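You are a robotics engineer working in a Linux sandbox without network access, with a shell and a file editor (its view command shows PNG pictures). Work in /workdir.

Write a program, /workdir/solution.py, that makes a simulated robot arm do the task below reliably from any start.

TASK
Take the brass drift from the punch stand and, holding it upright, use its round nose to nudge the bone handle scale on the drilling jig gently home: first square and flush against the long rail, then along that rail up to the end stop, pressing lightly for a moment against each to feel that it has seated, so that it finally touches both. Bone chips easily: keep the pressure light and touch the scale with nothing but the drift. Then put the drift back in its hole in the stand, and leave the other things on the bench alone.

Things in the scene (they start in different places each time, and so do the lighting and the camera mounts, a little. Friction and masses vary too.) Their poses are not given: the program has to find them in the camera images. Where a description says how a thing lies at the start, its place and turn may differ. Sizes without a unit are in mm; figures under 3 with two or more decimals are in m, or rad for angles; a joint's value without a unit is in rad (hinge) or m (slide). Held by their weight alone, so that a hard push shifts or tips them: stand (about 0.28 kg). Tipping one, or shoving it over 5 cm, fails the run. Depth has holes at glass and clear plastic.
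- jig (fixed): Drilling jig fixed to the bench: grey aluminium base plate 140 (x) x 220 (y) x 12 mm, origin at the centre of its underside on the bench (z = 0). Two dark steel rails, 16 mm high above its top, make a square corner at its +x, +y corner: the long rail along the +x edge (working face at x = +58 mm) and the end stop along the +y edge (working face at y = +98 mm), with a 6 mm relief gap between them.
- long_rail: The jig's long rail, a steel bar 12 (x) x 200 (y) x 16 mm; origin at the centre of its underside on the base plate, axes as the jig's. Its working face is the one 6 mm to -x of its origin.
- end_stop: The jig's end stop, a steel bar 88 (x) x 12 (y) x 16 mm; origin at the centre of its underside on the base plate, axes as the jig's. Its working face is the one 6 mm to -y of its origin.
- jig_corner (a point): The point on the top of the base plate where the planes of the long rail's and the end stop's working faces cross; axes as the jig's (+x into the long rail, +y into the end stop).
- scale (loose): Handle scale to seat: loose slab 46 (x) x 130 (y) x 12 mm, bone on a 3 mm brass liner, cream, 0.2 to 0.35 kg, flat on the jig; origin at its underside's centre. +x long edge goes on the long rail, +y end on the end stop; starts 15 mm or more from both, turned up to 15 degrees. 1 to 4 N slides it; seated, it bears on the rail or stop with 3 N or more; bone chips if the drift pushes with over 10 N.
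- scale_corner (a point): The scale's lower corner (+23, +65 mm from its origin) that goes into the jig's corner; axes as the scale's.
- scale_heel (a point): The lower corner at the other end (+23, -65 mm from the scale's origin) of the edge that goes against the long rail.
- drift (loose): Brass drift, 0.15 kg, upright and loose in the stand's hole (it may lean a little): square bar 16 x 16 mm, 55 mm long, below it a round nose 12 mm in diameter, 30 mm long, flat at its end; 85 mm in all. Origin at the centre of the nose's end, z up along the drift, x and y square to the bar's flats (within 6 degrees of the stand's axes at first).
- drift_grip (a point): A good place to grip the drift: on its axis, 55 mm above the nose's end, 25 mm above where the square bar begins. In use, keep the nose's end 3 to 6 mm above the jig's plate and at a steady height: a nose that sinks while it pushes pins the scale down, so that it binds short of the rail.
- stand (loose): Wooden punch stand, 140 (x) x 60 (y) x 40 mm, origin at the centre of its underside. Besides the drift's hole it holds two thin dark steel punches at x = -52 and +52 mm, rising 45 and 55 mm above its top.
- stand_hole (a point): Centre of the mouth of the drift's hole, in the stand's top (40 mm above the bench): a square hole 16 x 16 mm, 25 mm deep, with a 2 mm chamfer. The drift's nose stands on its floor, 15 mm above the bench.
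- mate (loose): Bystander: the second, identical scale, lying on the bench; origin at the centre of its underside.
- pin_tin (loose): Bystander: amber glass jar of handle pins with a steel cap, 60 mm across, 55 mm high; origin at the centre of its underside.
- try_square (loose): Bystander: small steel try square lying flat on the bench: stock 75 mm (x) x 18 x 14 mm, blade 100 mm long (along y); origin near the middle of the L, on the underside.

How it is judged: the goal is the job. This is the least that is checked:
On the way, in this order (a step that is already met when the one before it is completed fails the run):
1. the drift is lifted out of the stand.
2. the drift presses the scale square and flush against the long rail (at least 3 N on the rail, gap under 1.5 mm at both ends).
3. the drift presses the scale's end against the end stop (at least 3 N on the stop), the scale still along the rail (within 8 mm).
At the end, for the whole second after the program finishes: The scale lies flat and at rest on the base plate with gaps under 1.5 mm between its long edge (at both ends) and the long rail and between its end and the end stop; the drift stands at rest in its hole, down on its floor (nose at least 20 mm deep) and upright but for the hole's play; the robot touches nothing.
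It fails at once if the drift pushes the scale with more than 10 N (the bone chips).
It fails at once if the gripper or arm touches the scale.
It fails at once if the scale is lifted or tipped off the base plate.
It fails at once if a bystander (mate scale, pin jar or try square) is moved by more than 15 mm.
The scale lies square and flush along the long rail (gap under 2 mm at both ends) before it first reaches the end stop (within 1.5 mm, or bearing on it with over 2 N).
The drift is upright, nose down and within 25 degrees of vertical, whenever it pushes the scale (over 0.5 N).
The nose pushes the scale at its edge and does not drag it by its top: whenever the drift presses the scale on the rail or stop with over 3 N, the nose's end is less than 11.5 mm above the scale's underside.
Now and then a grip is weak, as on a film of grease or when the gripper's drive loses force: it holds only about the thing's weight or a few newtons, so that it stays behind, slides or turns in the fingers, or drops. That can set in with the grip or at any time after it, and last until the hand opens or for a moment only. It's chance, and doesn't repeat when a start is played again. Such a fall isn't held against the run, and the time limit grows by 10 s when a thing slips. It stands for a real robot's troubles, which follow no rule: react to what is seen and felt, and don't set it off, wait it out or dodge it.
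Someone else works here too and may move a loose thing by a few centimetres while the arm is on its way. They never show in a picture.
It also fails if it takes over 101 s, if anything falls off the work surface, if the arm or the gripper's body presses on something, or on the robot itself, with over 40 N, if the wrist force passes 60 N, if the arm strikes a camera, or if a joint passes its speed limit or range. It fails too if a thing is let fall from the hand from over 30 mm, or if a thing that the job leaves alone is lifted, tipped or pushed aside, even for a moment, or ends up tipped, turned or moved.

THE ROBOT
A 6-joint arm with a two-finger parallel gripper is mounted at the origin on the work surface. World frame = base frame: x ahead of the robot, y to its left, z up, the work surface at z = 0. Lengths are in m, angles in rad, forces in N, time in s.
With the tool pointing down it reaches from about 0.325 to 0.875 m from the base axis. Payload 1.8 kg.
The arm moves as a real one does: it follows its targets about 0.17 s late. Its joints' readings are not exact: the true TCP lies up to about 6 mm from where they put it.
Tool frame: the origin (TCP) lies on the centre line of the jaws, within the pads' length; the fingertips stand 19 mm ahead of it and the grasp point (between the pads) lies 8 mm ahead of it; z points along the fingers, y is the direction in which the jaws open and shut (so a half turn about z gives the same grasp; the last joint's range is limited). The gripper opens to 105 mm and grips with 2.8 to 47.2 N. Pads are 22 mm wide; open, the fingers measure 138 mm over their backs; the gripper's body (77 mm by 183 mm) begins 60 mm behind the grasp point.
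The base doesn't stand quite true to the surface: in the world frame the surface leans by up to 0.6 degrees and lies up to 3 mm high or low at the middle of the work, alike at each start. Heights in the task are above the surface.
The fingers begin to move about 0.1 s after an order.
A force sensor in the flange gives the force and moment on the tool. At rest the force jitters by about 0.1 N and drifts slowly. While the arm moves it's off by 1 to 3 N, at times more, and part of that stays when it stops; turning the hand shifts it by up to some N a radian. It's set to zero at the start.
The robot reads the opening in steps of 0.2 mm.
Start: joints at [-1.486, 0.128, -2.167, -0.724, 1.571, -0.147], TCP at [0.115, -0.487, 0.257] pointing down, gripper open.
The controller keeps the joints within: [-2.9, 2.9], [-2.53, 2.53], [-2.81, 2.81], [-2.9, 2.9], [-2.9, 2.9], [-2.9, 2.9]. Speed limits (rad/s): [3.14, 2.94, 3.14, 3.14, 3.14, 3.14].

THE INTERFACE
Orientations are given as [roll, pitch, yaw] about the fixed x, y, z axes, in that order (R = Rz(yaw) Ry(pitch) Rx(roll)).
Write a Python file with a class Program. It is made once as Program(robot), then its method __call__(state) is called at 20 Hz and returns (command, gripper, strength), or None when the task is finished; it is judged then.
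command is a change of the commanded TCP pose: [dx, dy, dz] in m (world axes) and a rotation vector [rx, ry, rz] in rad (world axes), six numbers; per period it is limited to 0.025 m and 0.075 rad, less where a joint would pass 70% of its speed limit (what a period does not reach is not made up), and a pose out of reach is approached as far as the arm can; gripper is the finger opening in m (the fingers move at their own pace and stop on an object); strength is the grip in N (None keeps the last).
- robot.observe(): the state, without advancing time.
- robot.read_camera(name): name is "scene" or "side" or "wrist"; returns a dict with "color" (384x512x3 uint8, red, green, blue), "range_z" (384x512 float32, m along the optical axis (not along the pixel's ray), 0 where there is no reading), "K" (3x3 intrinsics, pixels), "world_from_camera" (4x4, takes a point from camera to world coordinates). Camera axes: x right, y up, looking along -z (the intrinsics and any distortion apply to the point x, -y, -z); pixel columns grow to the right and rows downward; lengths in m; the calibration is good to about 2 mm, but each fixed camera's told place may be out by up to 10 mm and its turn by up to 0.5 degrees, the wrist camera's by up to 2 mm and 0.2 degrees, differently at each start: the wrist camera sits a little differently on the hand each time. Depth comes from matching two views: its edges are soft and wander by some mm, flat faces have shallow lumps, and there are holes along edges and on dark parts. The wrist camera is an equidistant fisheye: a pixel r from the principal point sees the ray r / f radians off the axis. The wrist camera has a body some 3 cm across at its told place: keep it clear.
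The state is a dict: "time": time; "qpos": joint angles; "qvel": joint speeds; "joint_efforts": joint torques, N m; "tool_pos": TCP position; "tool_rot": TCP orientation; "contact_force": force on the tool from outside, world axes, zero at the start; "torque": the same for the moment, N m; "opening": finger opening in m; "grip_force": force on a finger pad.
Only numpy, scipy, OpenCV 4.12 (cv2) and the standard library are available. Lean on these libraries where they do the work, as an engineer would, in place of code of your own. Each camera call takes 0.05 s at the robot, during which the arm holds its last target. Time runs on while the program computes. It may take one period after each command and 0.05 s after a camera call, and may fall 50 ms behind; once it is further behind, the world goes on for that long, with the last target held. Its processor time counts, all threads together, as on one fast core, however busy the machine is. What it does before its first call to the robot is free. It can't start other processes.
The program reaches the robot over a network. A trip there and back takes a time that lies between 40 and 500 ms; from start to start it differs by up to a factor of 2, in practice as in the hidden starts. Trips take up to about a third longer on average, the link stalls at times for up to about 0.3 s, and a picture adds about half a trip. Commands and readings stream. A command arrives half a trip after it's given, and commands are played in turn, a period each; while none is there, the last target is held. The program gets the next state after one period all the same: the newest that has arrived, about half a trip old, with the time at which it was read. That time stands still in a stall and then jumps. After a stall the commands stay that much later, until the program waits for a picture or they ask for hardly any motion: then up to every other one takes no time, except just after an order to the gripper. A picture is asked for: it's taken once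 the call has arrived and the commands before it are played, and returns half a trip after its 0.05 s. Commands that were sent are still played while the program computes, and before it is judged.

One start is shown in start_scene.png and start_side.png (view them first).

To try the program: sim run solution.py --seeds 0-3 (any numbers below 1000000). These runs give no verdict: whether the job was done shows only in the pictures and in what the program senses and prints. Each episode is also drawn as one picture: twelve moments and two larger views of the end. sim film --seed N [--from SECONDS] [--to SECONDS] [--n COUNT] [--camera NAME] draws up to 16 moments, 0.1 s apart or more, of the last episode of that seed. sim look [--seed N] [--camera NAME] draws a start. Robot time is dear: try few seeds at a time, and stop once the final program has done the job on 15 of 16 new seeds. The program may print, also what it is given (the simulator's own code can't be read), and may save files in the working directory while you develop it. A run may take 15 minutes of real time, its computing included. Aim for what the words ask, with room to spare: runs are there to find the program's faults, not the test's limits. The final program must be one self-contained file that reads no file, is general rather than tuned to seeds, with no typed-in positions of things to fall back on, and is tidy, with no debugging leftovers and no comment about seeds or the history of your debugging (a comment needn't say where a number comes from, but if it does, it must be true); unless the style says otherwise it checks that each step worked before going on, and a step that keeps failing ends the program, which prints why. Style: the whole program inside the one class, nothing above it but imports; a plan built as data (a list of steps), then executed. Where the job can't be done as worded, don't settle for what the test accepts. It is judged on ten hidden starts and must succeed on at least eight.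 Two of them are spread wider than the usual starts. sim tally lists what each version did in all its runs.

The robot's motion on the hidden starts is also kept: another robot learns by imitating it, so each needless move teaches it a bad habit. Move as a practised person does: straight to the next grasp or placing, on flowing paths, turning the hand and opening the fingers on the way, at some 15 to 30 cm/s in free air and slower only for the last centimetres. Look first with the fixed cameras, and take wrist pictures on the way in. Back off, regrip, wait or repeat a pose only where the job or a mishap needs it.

View /workdir/start_scene.png

View /workdir/start_side.png

```bash
cd /workdir; ls -la; sim --help; sim run --help; sim look --help; sim film --help; nproc; python3 -V
```

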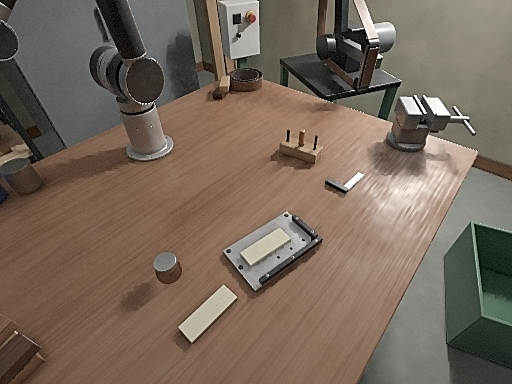

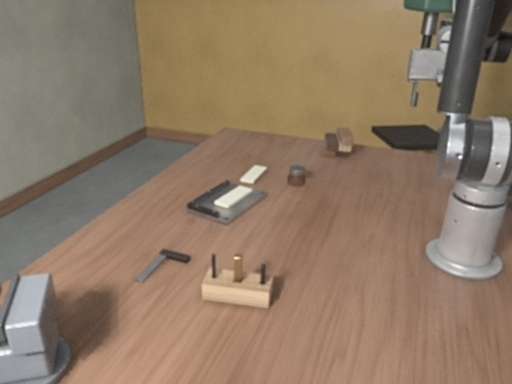

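```text
total 556
drwxr-xr-x  3 agent agent   4096 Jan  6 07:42 .
drwxr-xr-x 23 root  root    4096 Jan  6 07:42 ..
drwxr-xr-x  2 agent agent   4096 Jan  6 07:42 pics
-rw-r--r--  1 agent agent 307507 Jan  1  1970 start_scene.png
-rw-r--r--  1 agent agent 243399 Jan  1  1970 start_side.png
usage: sim [-h] {run,look,film,tally} ...

positional arguments:
  {run,look,film,tally}

options:
  -h, --help            show this help message and exit
usage: sim run [-h] [--seeds SEEDS] [--film] program

positional arguments:
  program

options:
  -h, --help     show this help message and exit
  --seeds SEEDS
  --film
usage: sim look [-h] [--seed SEED] [--camera CAMERA]

options:
  -h, --help       show this help message and exit
  --seed SEED
  --camera CAMERA
usage: sim film [-h] [--seed SEED] [--from START] [--to STOP] [--n N]
                [--camera CAMERA]

options:
  -h, --help       show this help message and exit
  --seed SEED
  --from START
  --to STOP
  --n N
  --camera CAMERA
4
Python 3.13.15
```

```bash
cd /workdir; mkdir -p data; cat > cap.py <<'E'
import numpy as np, pickle, os, time
class Program:
    def __init__(s, robot):
        s.r=robot
    def __call__(s, st):
        d={'st':st}
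        print(st)
        for n in ('scene','side','wrist'):
            d[n]=s.r.read_camera(n)
            print(n, s.r.observe()['time'], d[n]['K'].round(1).tolist(), d[n]['world_from_camera'].round(3).tolist(), list(d[n].keys()))
        i=len([f for f in os.listdir('data') if f.startswith('cap')])
        pickle.dump(d,open('data/cap%d.pkl'%i,'wb'))
        return None
E
sim run cap.py --seeds 0-1; ls data pics; python3 -c "import matplotlib; print(1)"
```

```text
seed 0: ran (1.96 s)
  peaks (forces smoothed over 0.04 s; joint_speed as a share of its limit): {'wrist_N': 0.01, 'joint_speed': 0.0}
  printed:
    {'time': 0.0, 'qpos': array([-1.48571101,  0.12878988, -2.16787059, -0.72373589,  1.57080394,
           -0.14673779]), 'qvel': array([ 0.00146576, -0.00116649, -0.0027885 , -0.00173079, -0.00319312,
           -0.00055501]), 'joint_efforts': array([-6.28405094e-02, -1.63971163e+01,  1.93540330e+01, -3.34372153e+00,
           -1.72580214e-02,  1.95321957e-02]), 'tool_pos': array([ 0.11482717, -0.48610217,  0.25659959]), 'tool_rot': array([-3.14127394e+00,  2.10426247e-03, -1.33897290e+00]), 'contact_force': array([0., 0., 0.]), 'torque': array([-6.93017145e-05, -9.75097264e-04,  5.89846476e-04]), 'grip_force': 0.0, 'opening': 0.105324}
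    scene 0.1667 [[285.9, 0.0, 259.4], [0.0, 285.9, 195.6], [0.0, 0.0, 1.0]] [[0.747, -0.474, 0.466, 0.904], [0.665, 0.524, -0.532, -0.414], [0.008, 0.707, 0.707, 0.648], [0.0, 0.0, 0.0, 1.0]] ['color', 'range_z', 'K', 'world_from_camera']
    side 0.3917 [[450.3, 0.0, 252.9], [0.0, 450.3, 198.1], [0.0, 0.0, 1.0]] [[-0.944, 0.151, -0.292, 0.183], [-0.329, -0.395, 0.858, 1.047], [0.014, 0.906, 0.422, 0.572], [0.0, 0.0, 0.0, 1.0]] ['color', 'range_z', 'K', 'world_from_camera']
    wrist 0.6 [[297.3, 0.0, 253.9], [0.0, 297.3, 192.4], [0.0, 0.0, 1.0]] [[-0.973, 0.222, 0.059, 0.124], [-0.23, -0.939, -0.255, -0.557], [-0.001, -0.261, 0.965, 0.392], [0.0, 0.0, 0.0, 1.0]] ['color', 'range_z', 'K', 'world_from_camera']
seed 1: ran (1.81 s)
  peaks (forces smoothed over 0.04 s; joint_speed as a share of its limit): {'wrist_N': 0.01, 'joint_speed': 0.0}
  printed:
    {'time': 0.0, 'qpos': array([-1.48569306,  0.12880633, -2.16789562, -0.72375376,  1.57080902,
           -0.14669031]), 'qvel': array([-0.00106023,  0.00061416, -0.00224974, -0.00036255,  0.00383593,
            0.00263221]), 'joint_efforts': array([ -0.05213205, -16.46187035,  19.37847338,  -3.33638807,
             0.03730992,   0.045765  ]), 'tool_pos': array([ 0.11483629, -0.48609296,  0.25658399]), 'tool_rot': array([-3.14126557e+00,  2.12689889e-03, -1.33900242e+00]), 'contact_force': array([0., 0., 0.]), 'torque': array([0.01130193, 0.00753419, 0.00425869]), 'grip_force': 0.0, 'opening': 0.105324}
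    scene 0.125 [[285.9, 0.0, 259.4], [0.0, 285.9, 195.6], [0.0, 0.0, 1.0]] [[0.762, -0.443, 0.473, 0.908], [0.648, 0.504, -0.571, -0.434], [0.015, 0.741, 0.671, 0.606], [0.0, 0.0, 0.0, 1.0]] ['color', 'range_z', 'K', 'world_from_camera']
    side 0.2833 [[450.3, 0.0, 252.9], [0.0, 450.3, 198.1], [0.0, 0.0, 1.0]] [[-0.952, 0.11, -0.287, 0.183], [-0.307, -0.414, 0.857, 1.061], [-0.024, 0.904, 0.428, 0.587], [0.0, 0.0, 0.0, 1.0]] ['color', 'range_z', 'K', 'world_from_camera']
    wrist 0.4667 [[297.3, 0.0, 253.9], [0.0, 297.3, 192.4], [0.0, 0.0, 1.0]] [[-0.973, 0.222, 0.059, 0.124], [-0.23, -0.939, -0.255, -0.557], [-0.001, -0.261, 0.965, 0.392], [0.0, 0.0, 0.0, 1.0]] ['color', 'range_z', 'K', 'world_from_camera']
2 run
data:
cap0.pkl
cap1.pkl

pics:
Traceback (most recent call last):
  File "<string>", line 1, in <module>
    import matplotlib; print(1)
    ^^^^^^^^^^^^^^^^^
ModuleNotFoundError: No module named 'matplotlib'
```

```bash
cd /workdir; sed -i '/print/d' cap.py; sim run cap.py --seeds 2-11 | tail -3; cat > v.py <<'E'
import numpy as np, pickle, cv2, sys
def cloud(c, fish=False):
    K=c['K'];z=c['range_z'];v,u=np.mgrid[:384,:512]
    x=(u-K[0,2])/K[0,0];y=(v-K[1,2])/K[1,1]
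    if fish:
        r=np.hypot(x,y)+1e-9;s=np.tan(r)/r;x=x*s;y=y*s
    P=np.stack([x*z,-y*z,-z],-1);T=c['world_from_camera']
    return P@T[:3,:3].T+T[:3,3]
if __name__=='__main__':
    ims=[]
    for i in range(12):
        d=pickle.load(open(f'data/cap{i}.pkl','rb'))
        ims.append(d['scene']['color'][:,:,::-1])
    cv2.imwrite('pics/a.png',np.vstack([np.hstack(ims[k:k+4]) for k in (0,4,8)]))
    ims=[pickle.load(open(f'data/cap{i}.pkl','rb'))['side']['color'][:,:,::-1] for i in range(12)]
    cv2.imwrite('pics/b.png',np.vstack([np.hstack(ims[k:k+4]) for k in (0,4,8)]))
    d=pickle.load(open(f'data/cap0.pkl','rb'));rows=[]
    for n in('scene','side','wrist'):
        P=cloud(d[n],n=='wrist');h=cv2.applyColorMap(np.clip((P[...,2]+.02)/.1*255,0,255).astype('u1'),cv2.COLORMAP_TURBO);h[d[n]['range_z']==0]=0
        rows.append(np.vstack([d[n]['color'][:,:,::-1],h]))
    cv2.imwrite('pics/c.png',np.hstack(rows))
E
python3 v.py
```

View /workdir/pics/a.png

View /workdir/pics/b.png

View /workdir/pics/c.png

```text
seed 11: ran (1.98 s)
  peaks (forces smoothed over 0.04 s; joint_speed as a share of its limit): {'wrist_N': 0.01, 'joint_speed': 0.0}
10 run
```

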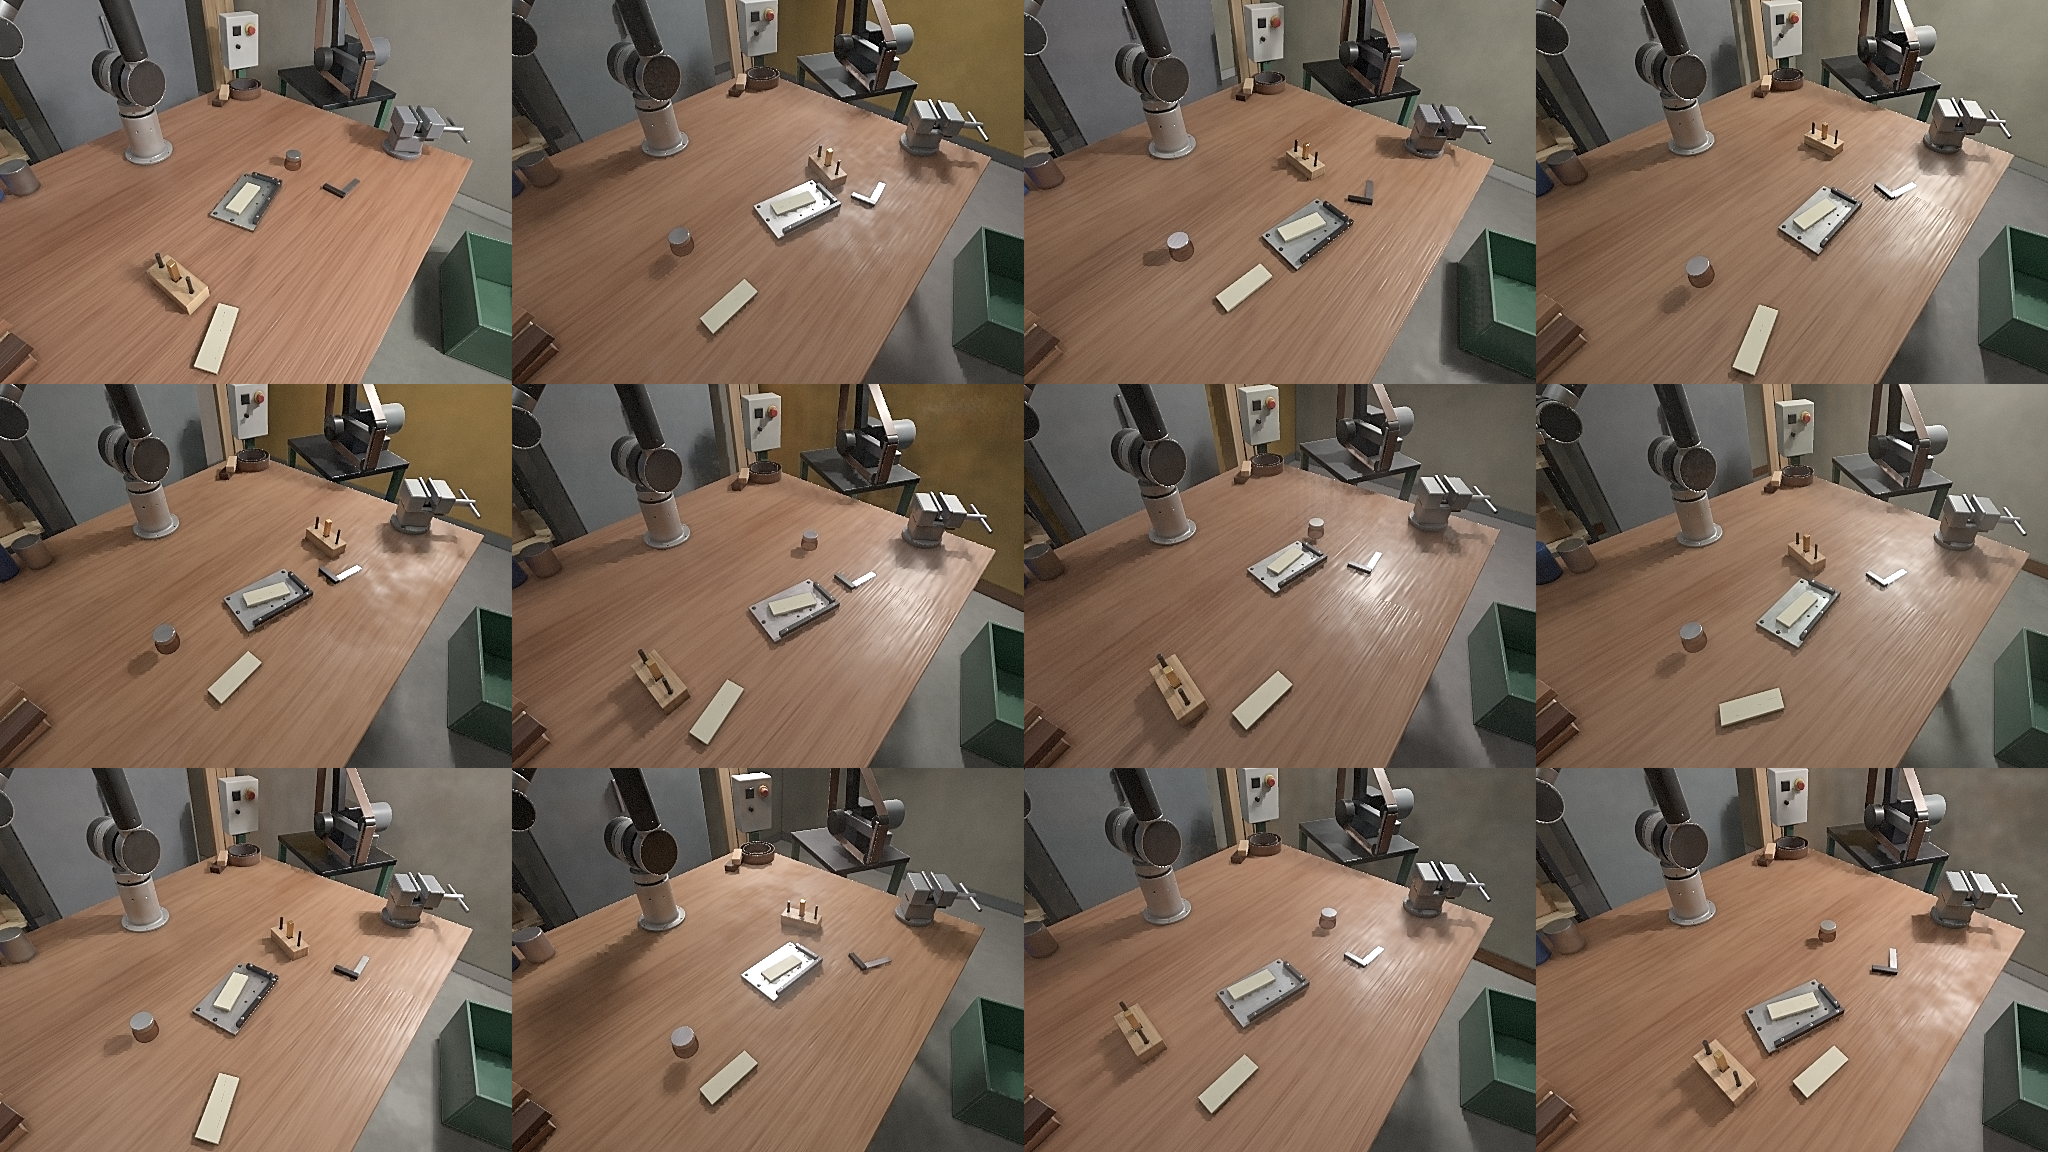

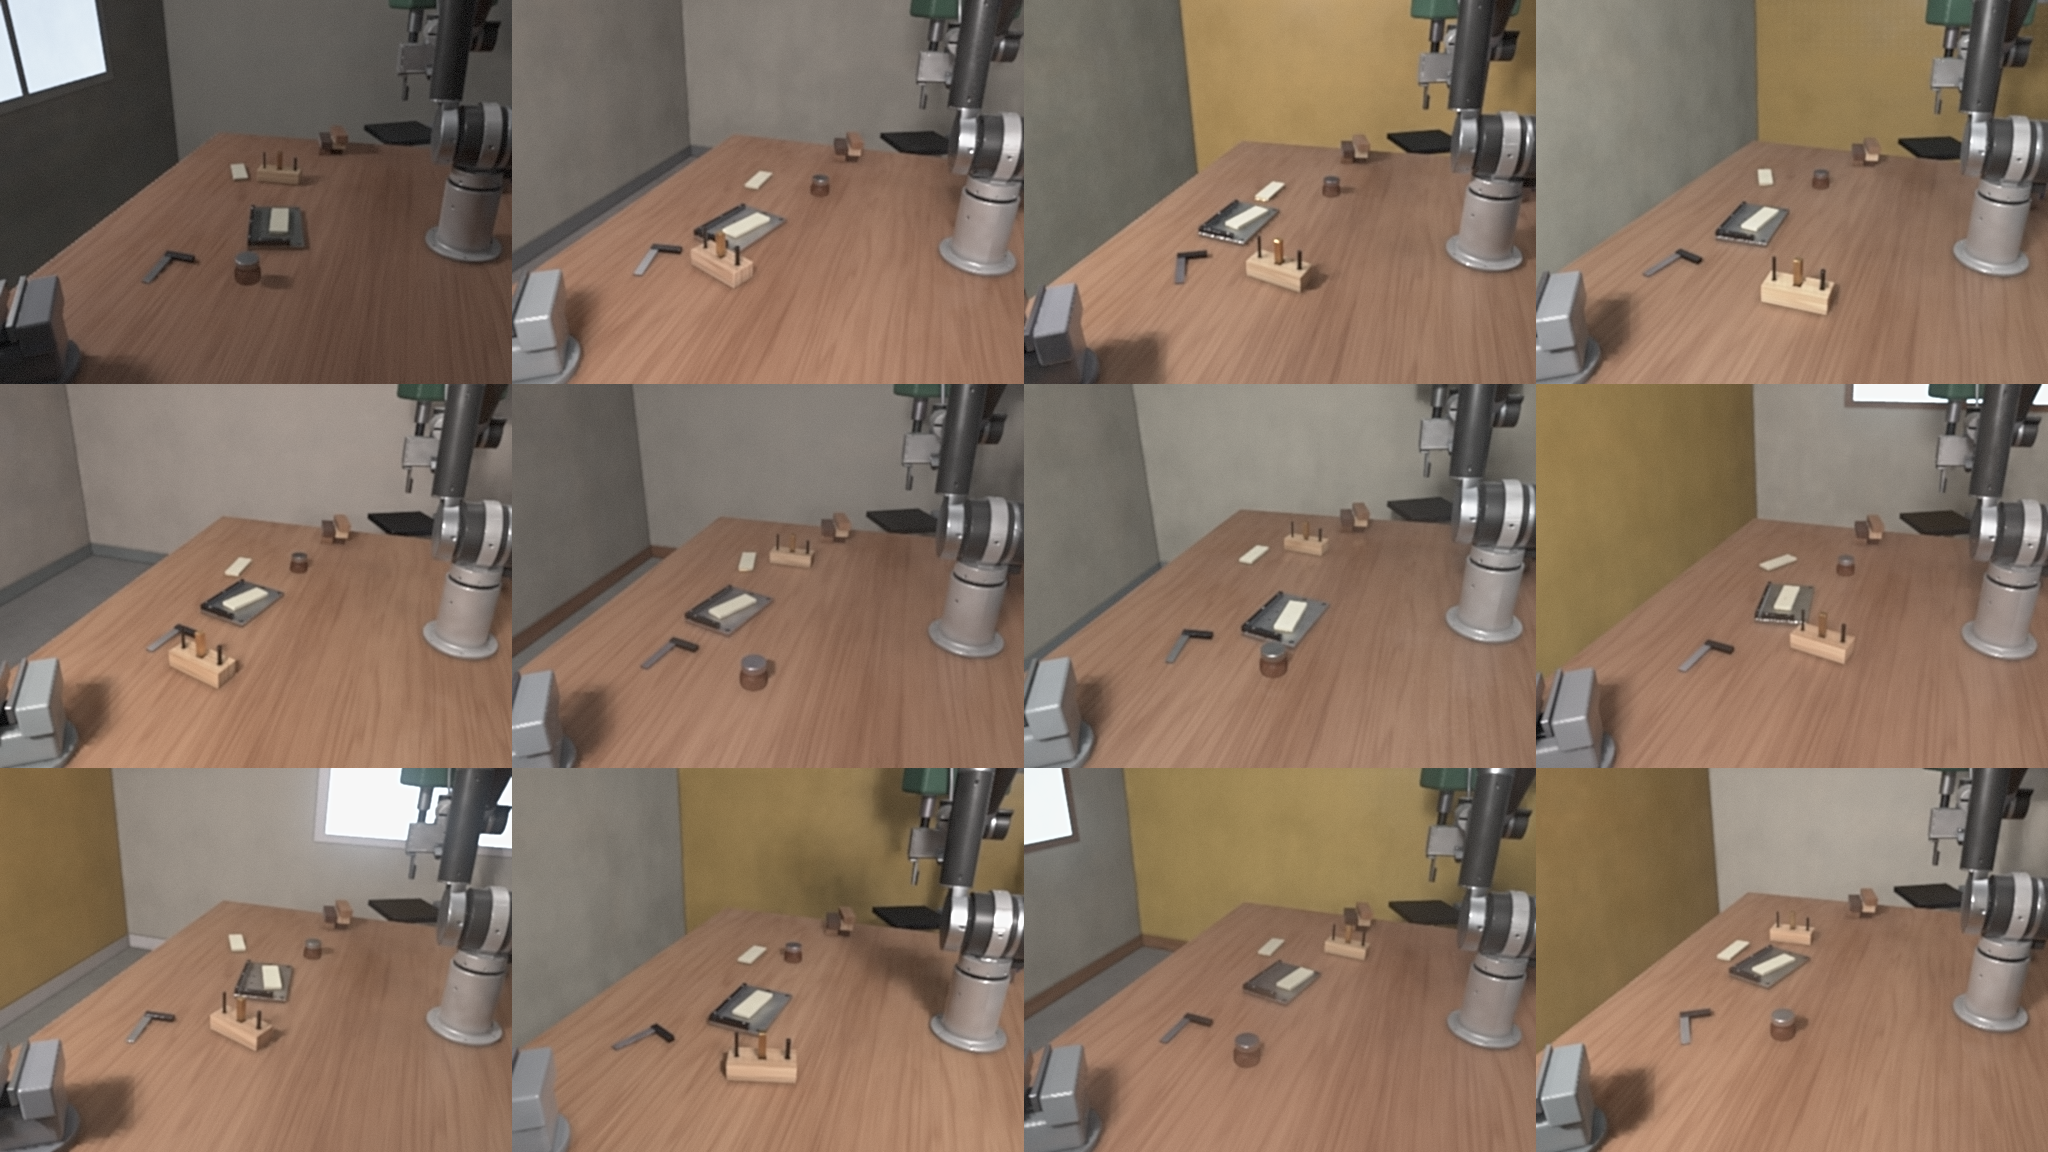

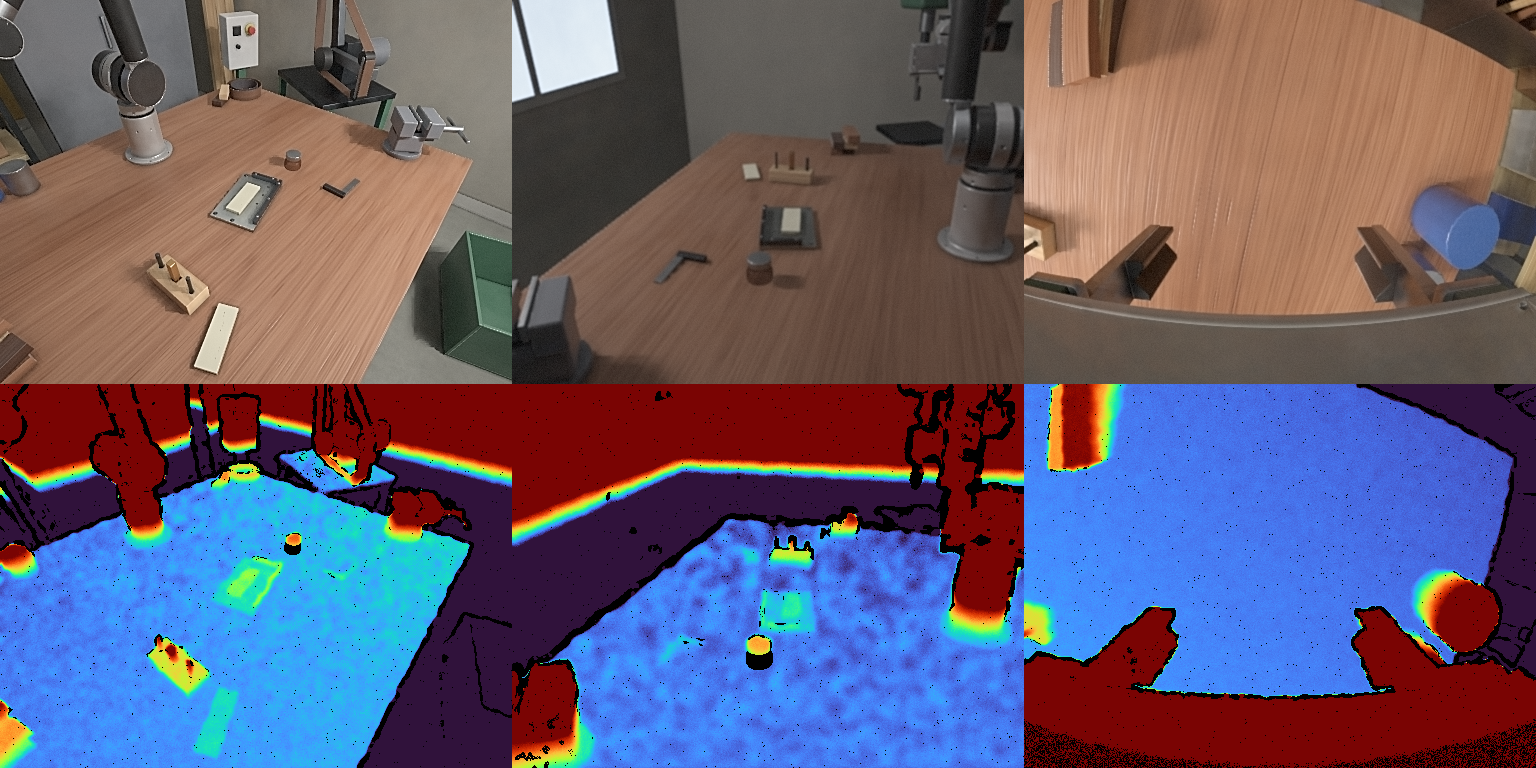

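```bash
cd /workdir; cat > v2.py <<'E'
from v import *
from scipy import ndimage as ni
def hm(c):
    P=cloud(c);ok=(c['range_z']>0)&(P[...,0]>.2)&(P[...,0]<.9)&(abs(P[...,1])<.55)
    p=P[ok];col=c['color'][ok];A=np.c_[p[:,:2],np.ones(len(p))];m=abs(p[:,2])<.025
    for t in(.01,.006,.004):
        w=np.linalg.lstsq(A[m],p[m,2],rcond=None)[0];h=p[:,2]-A@w;m=abs(h)<t
    print(w.round(4),h[m].std().round(4),end=' ')
    o=np.argsort(h);H=np.full((175,275),np.nan);C=np.zeros((175,275,3),'u1')
    i=((p[o,0]-.2)/.004).astype(int);j=((p[o,1]+.55)/.004).astype(int)
    H[i,j]=h[o];C[i,j]=col[o]
    d,ix=ni.distance_transform_edt(np.isnan(H),return_indices=True)
    H=H[tuple(ix)];C=C[tuple(ix)];im=cv2.applyColorMap(np.clip((H+.01)/.08*255,0,255).astype('u1'),cv2.COLORMAP_TURBO);im[d>2]=0;C[d>2]=0
    return im,C[:,:,::-1]
R=[]
for i in range(6):
    d=pickle.load(open(f'data/cap{i}.pkl','rb'))
    R.append(np.hstack([*hm(d['scene']),*hm(d['side'])]));print()
cv2.imwrite('pics/a.png',cv2.resize(np.vstack(R),None,fx=1.6,fy=1.6))
E
python3 v2.py
```

View /workdir/pics/a.png

```text
[ 0.0063  0.0088 -0.0017] 0.0016 [ 0.0026  0.0024 -0.0066] 0.002 
[-0.0009  0.0096  0.0119] 0.0017 [-0.0024  0.0078 -0.0083] 0.002 
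[ 0.0013  0.0006 -0.002 ] 0.0017 [ 0.0072  0.0083 -0.0074] 0.0019 
[ 0.0067  0.0014 -0.0049] 0.0017 [ 0.0076 -0.0037  0.0057] 0.002 
[ 0.005   0.0123 -0.0029] 0.0017 [ 0.0124  0.0074 -0.0081] 0.002 
[0.0001 0.0046 0.0079] 0.0017 [ 0.0003  0.0072 -0.0104] 0.0019
```

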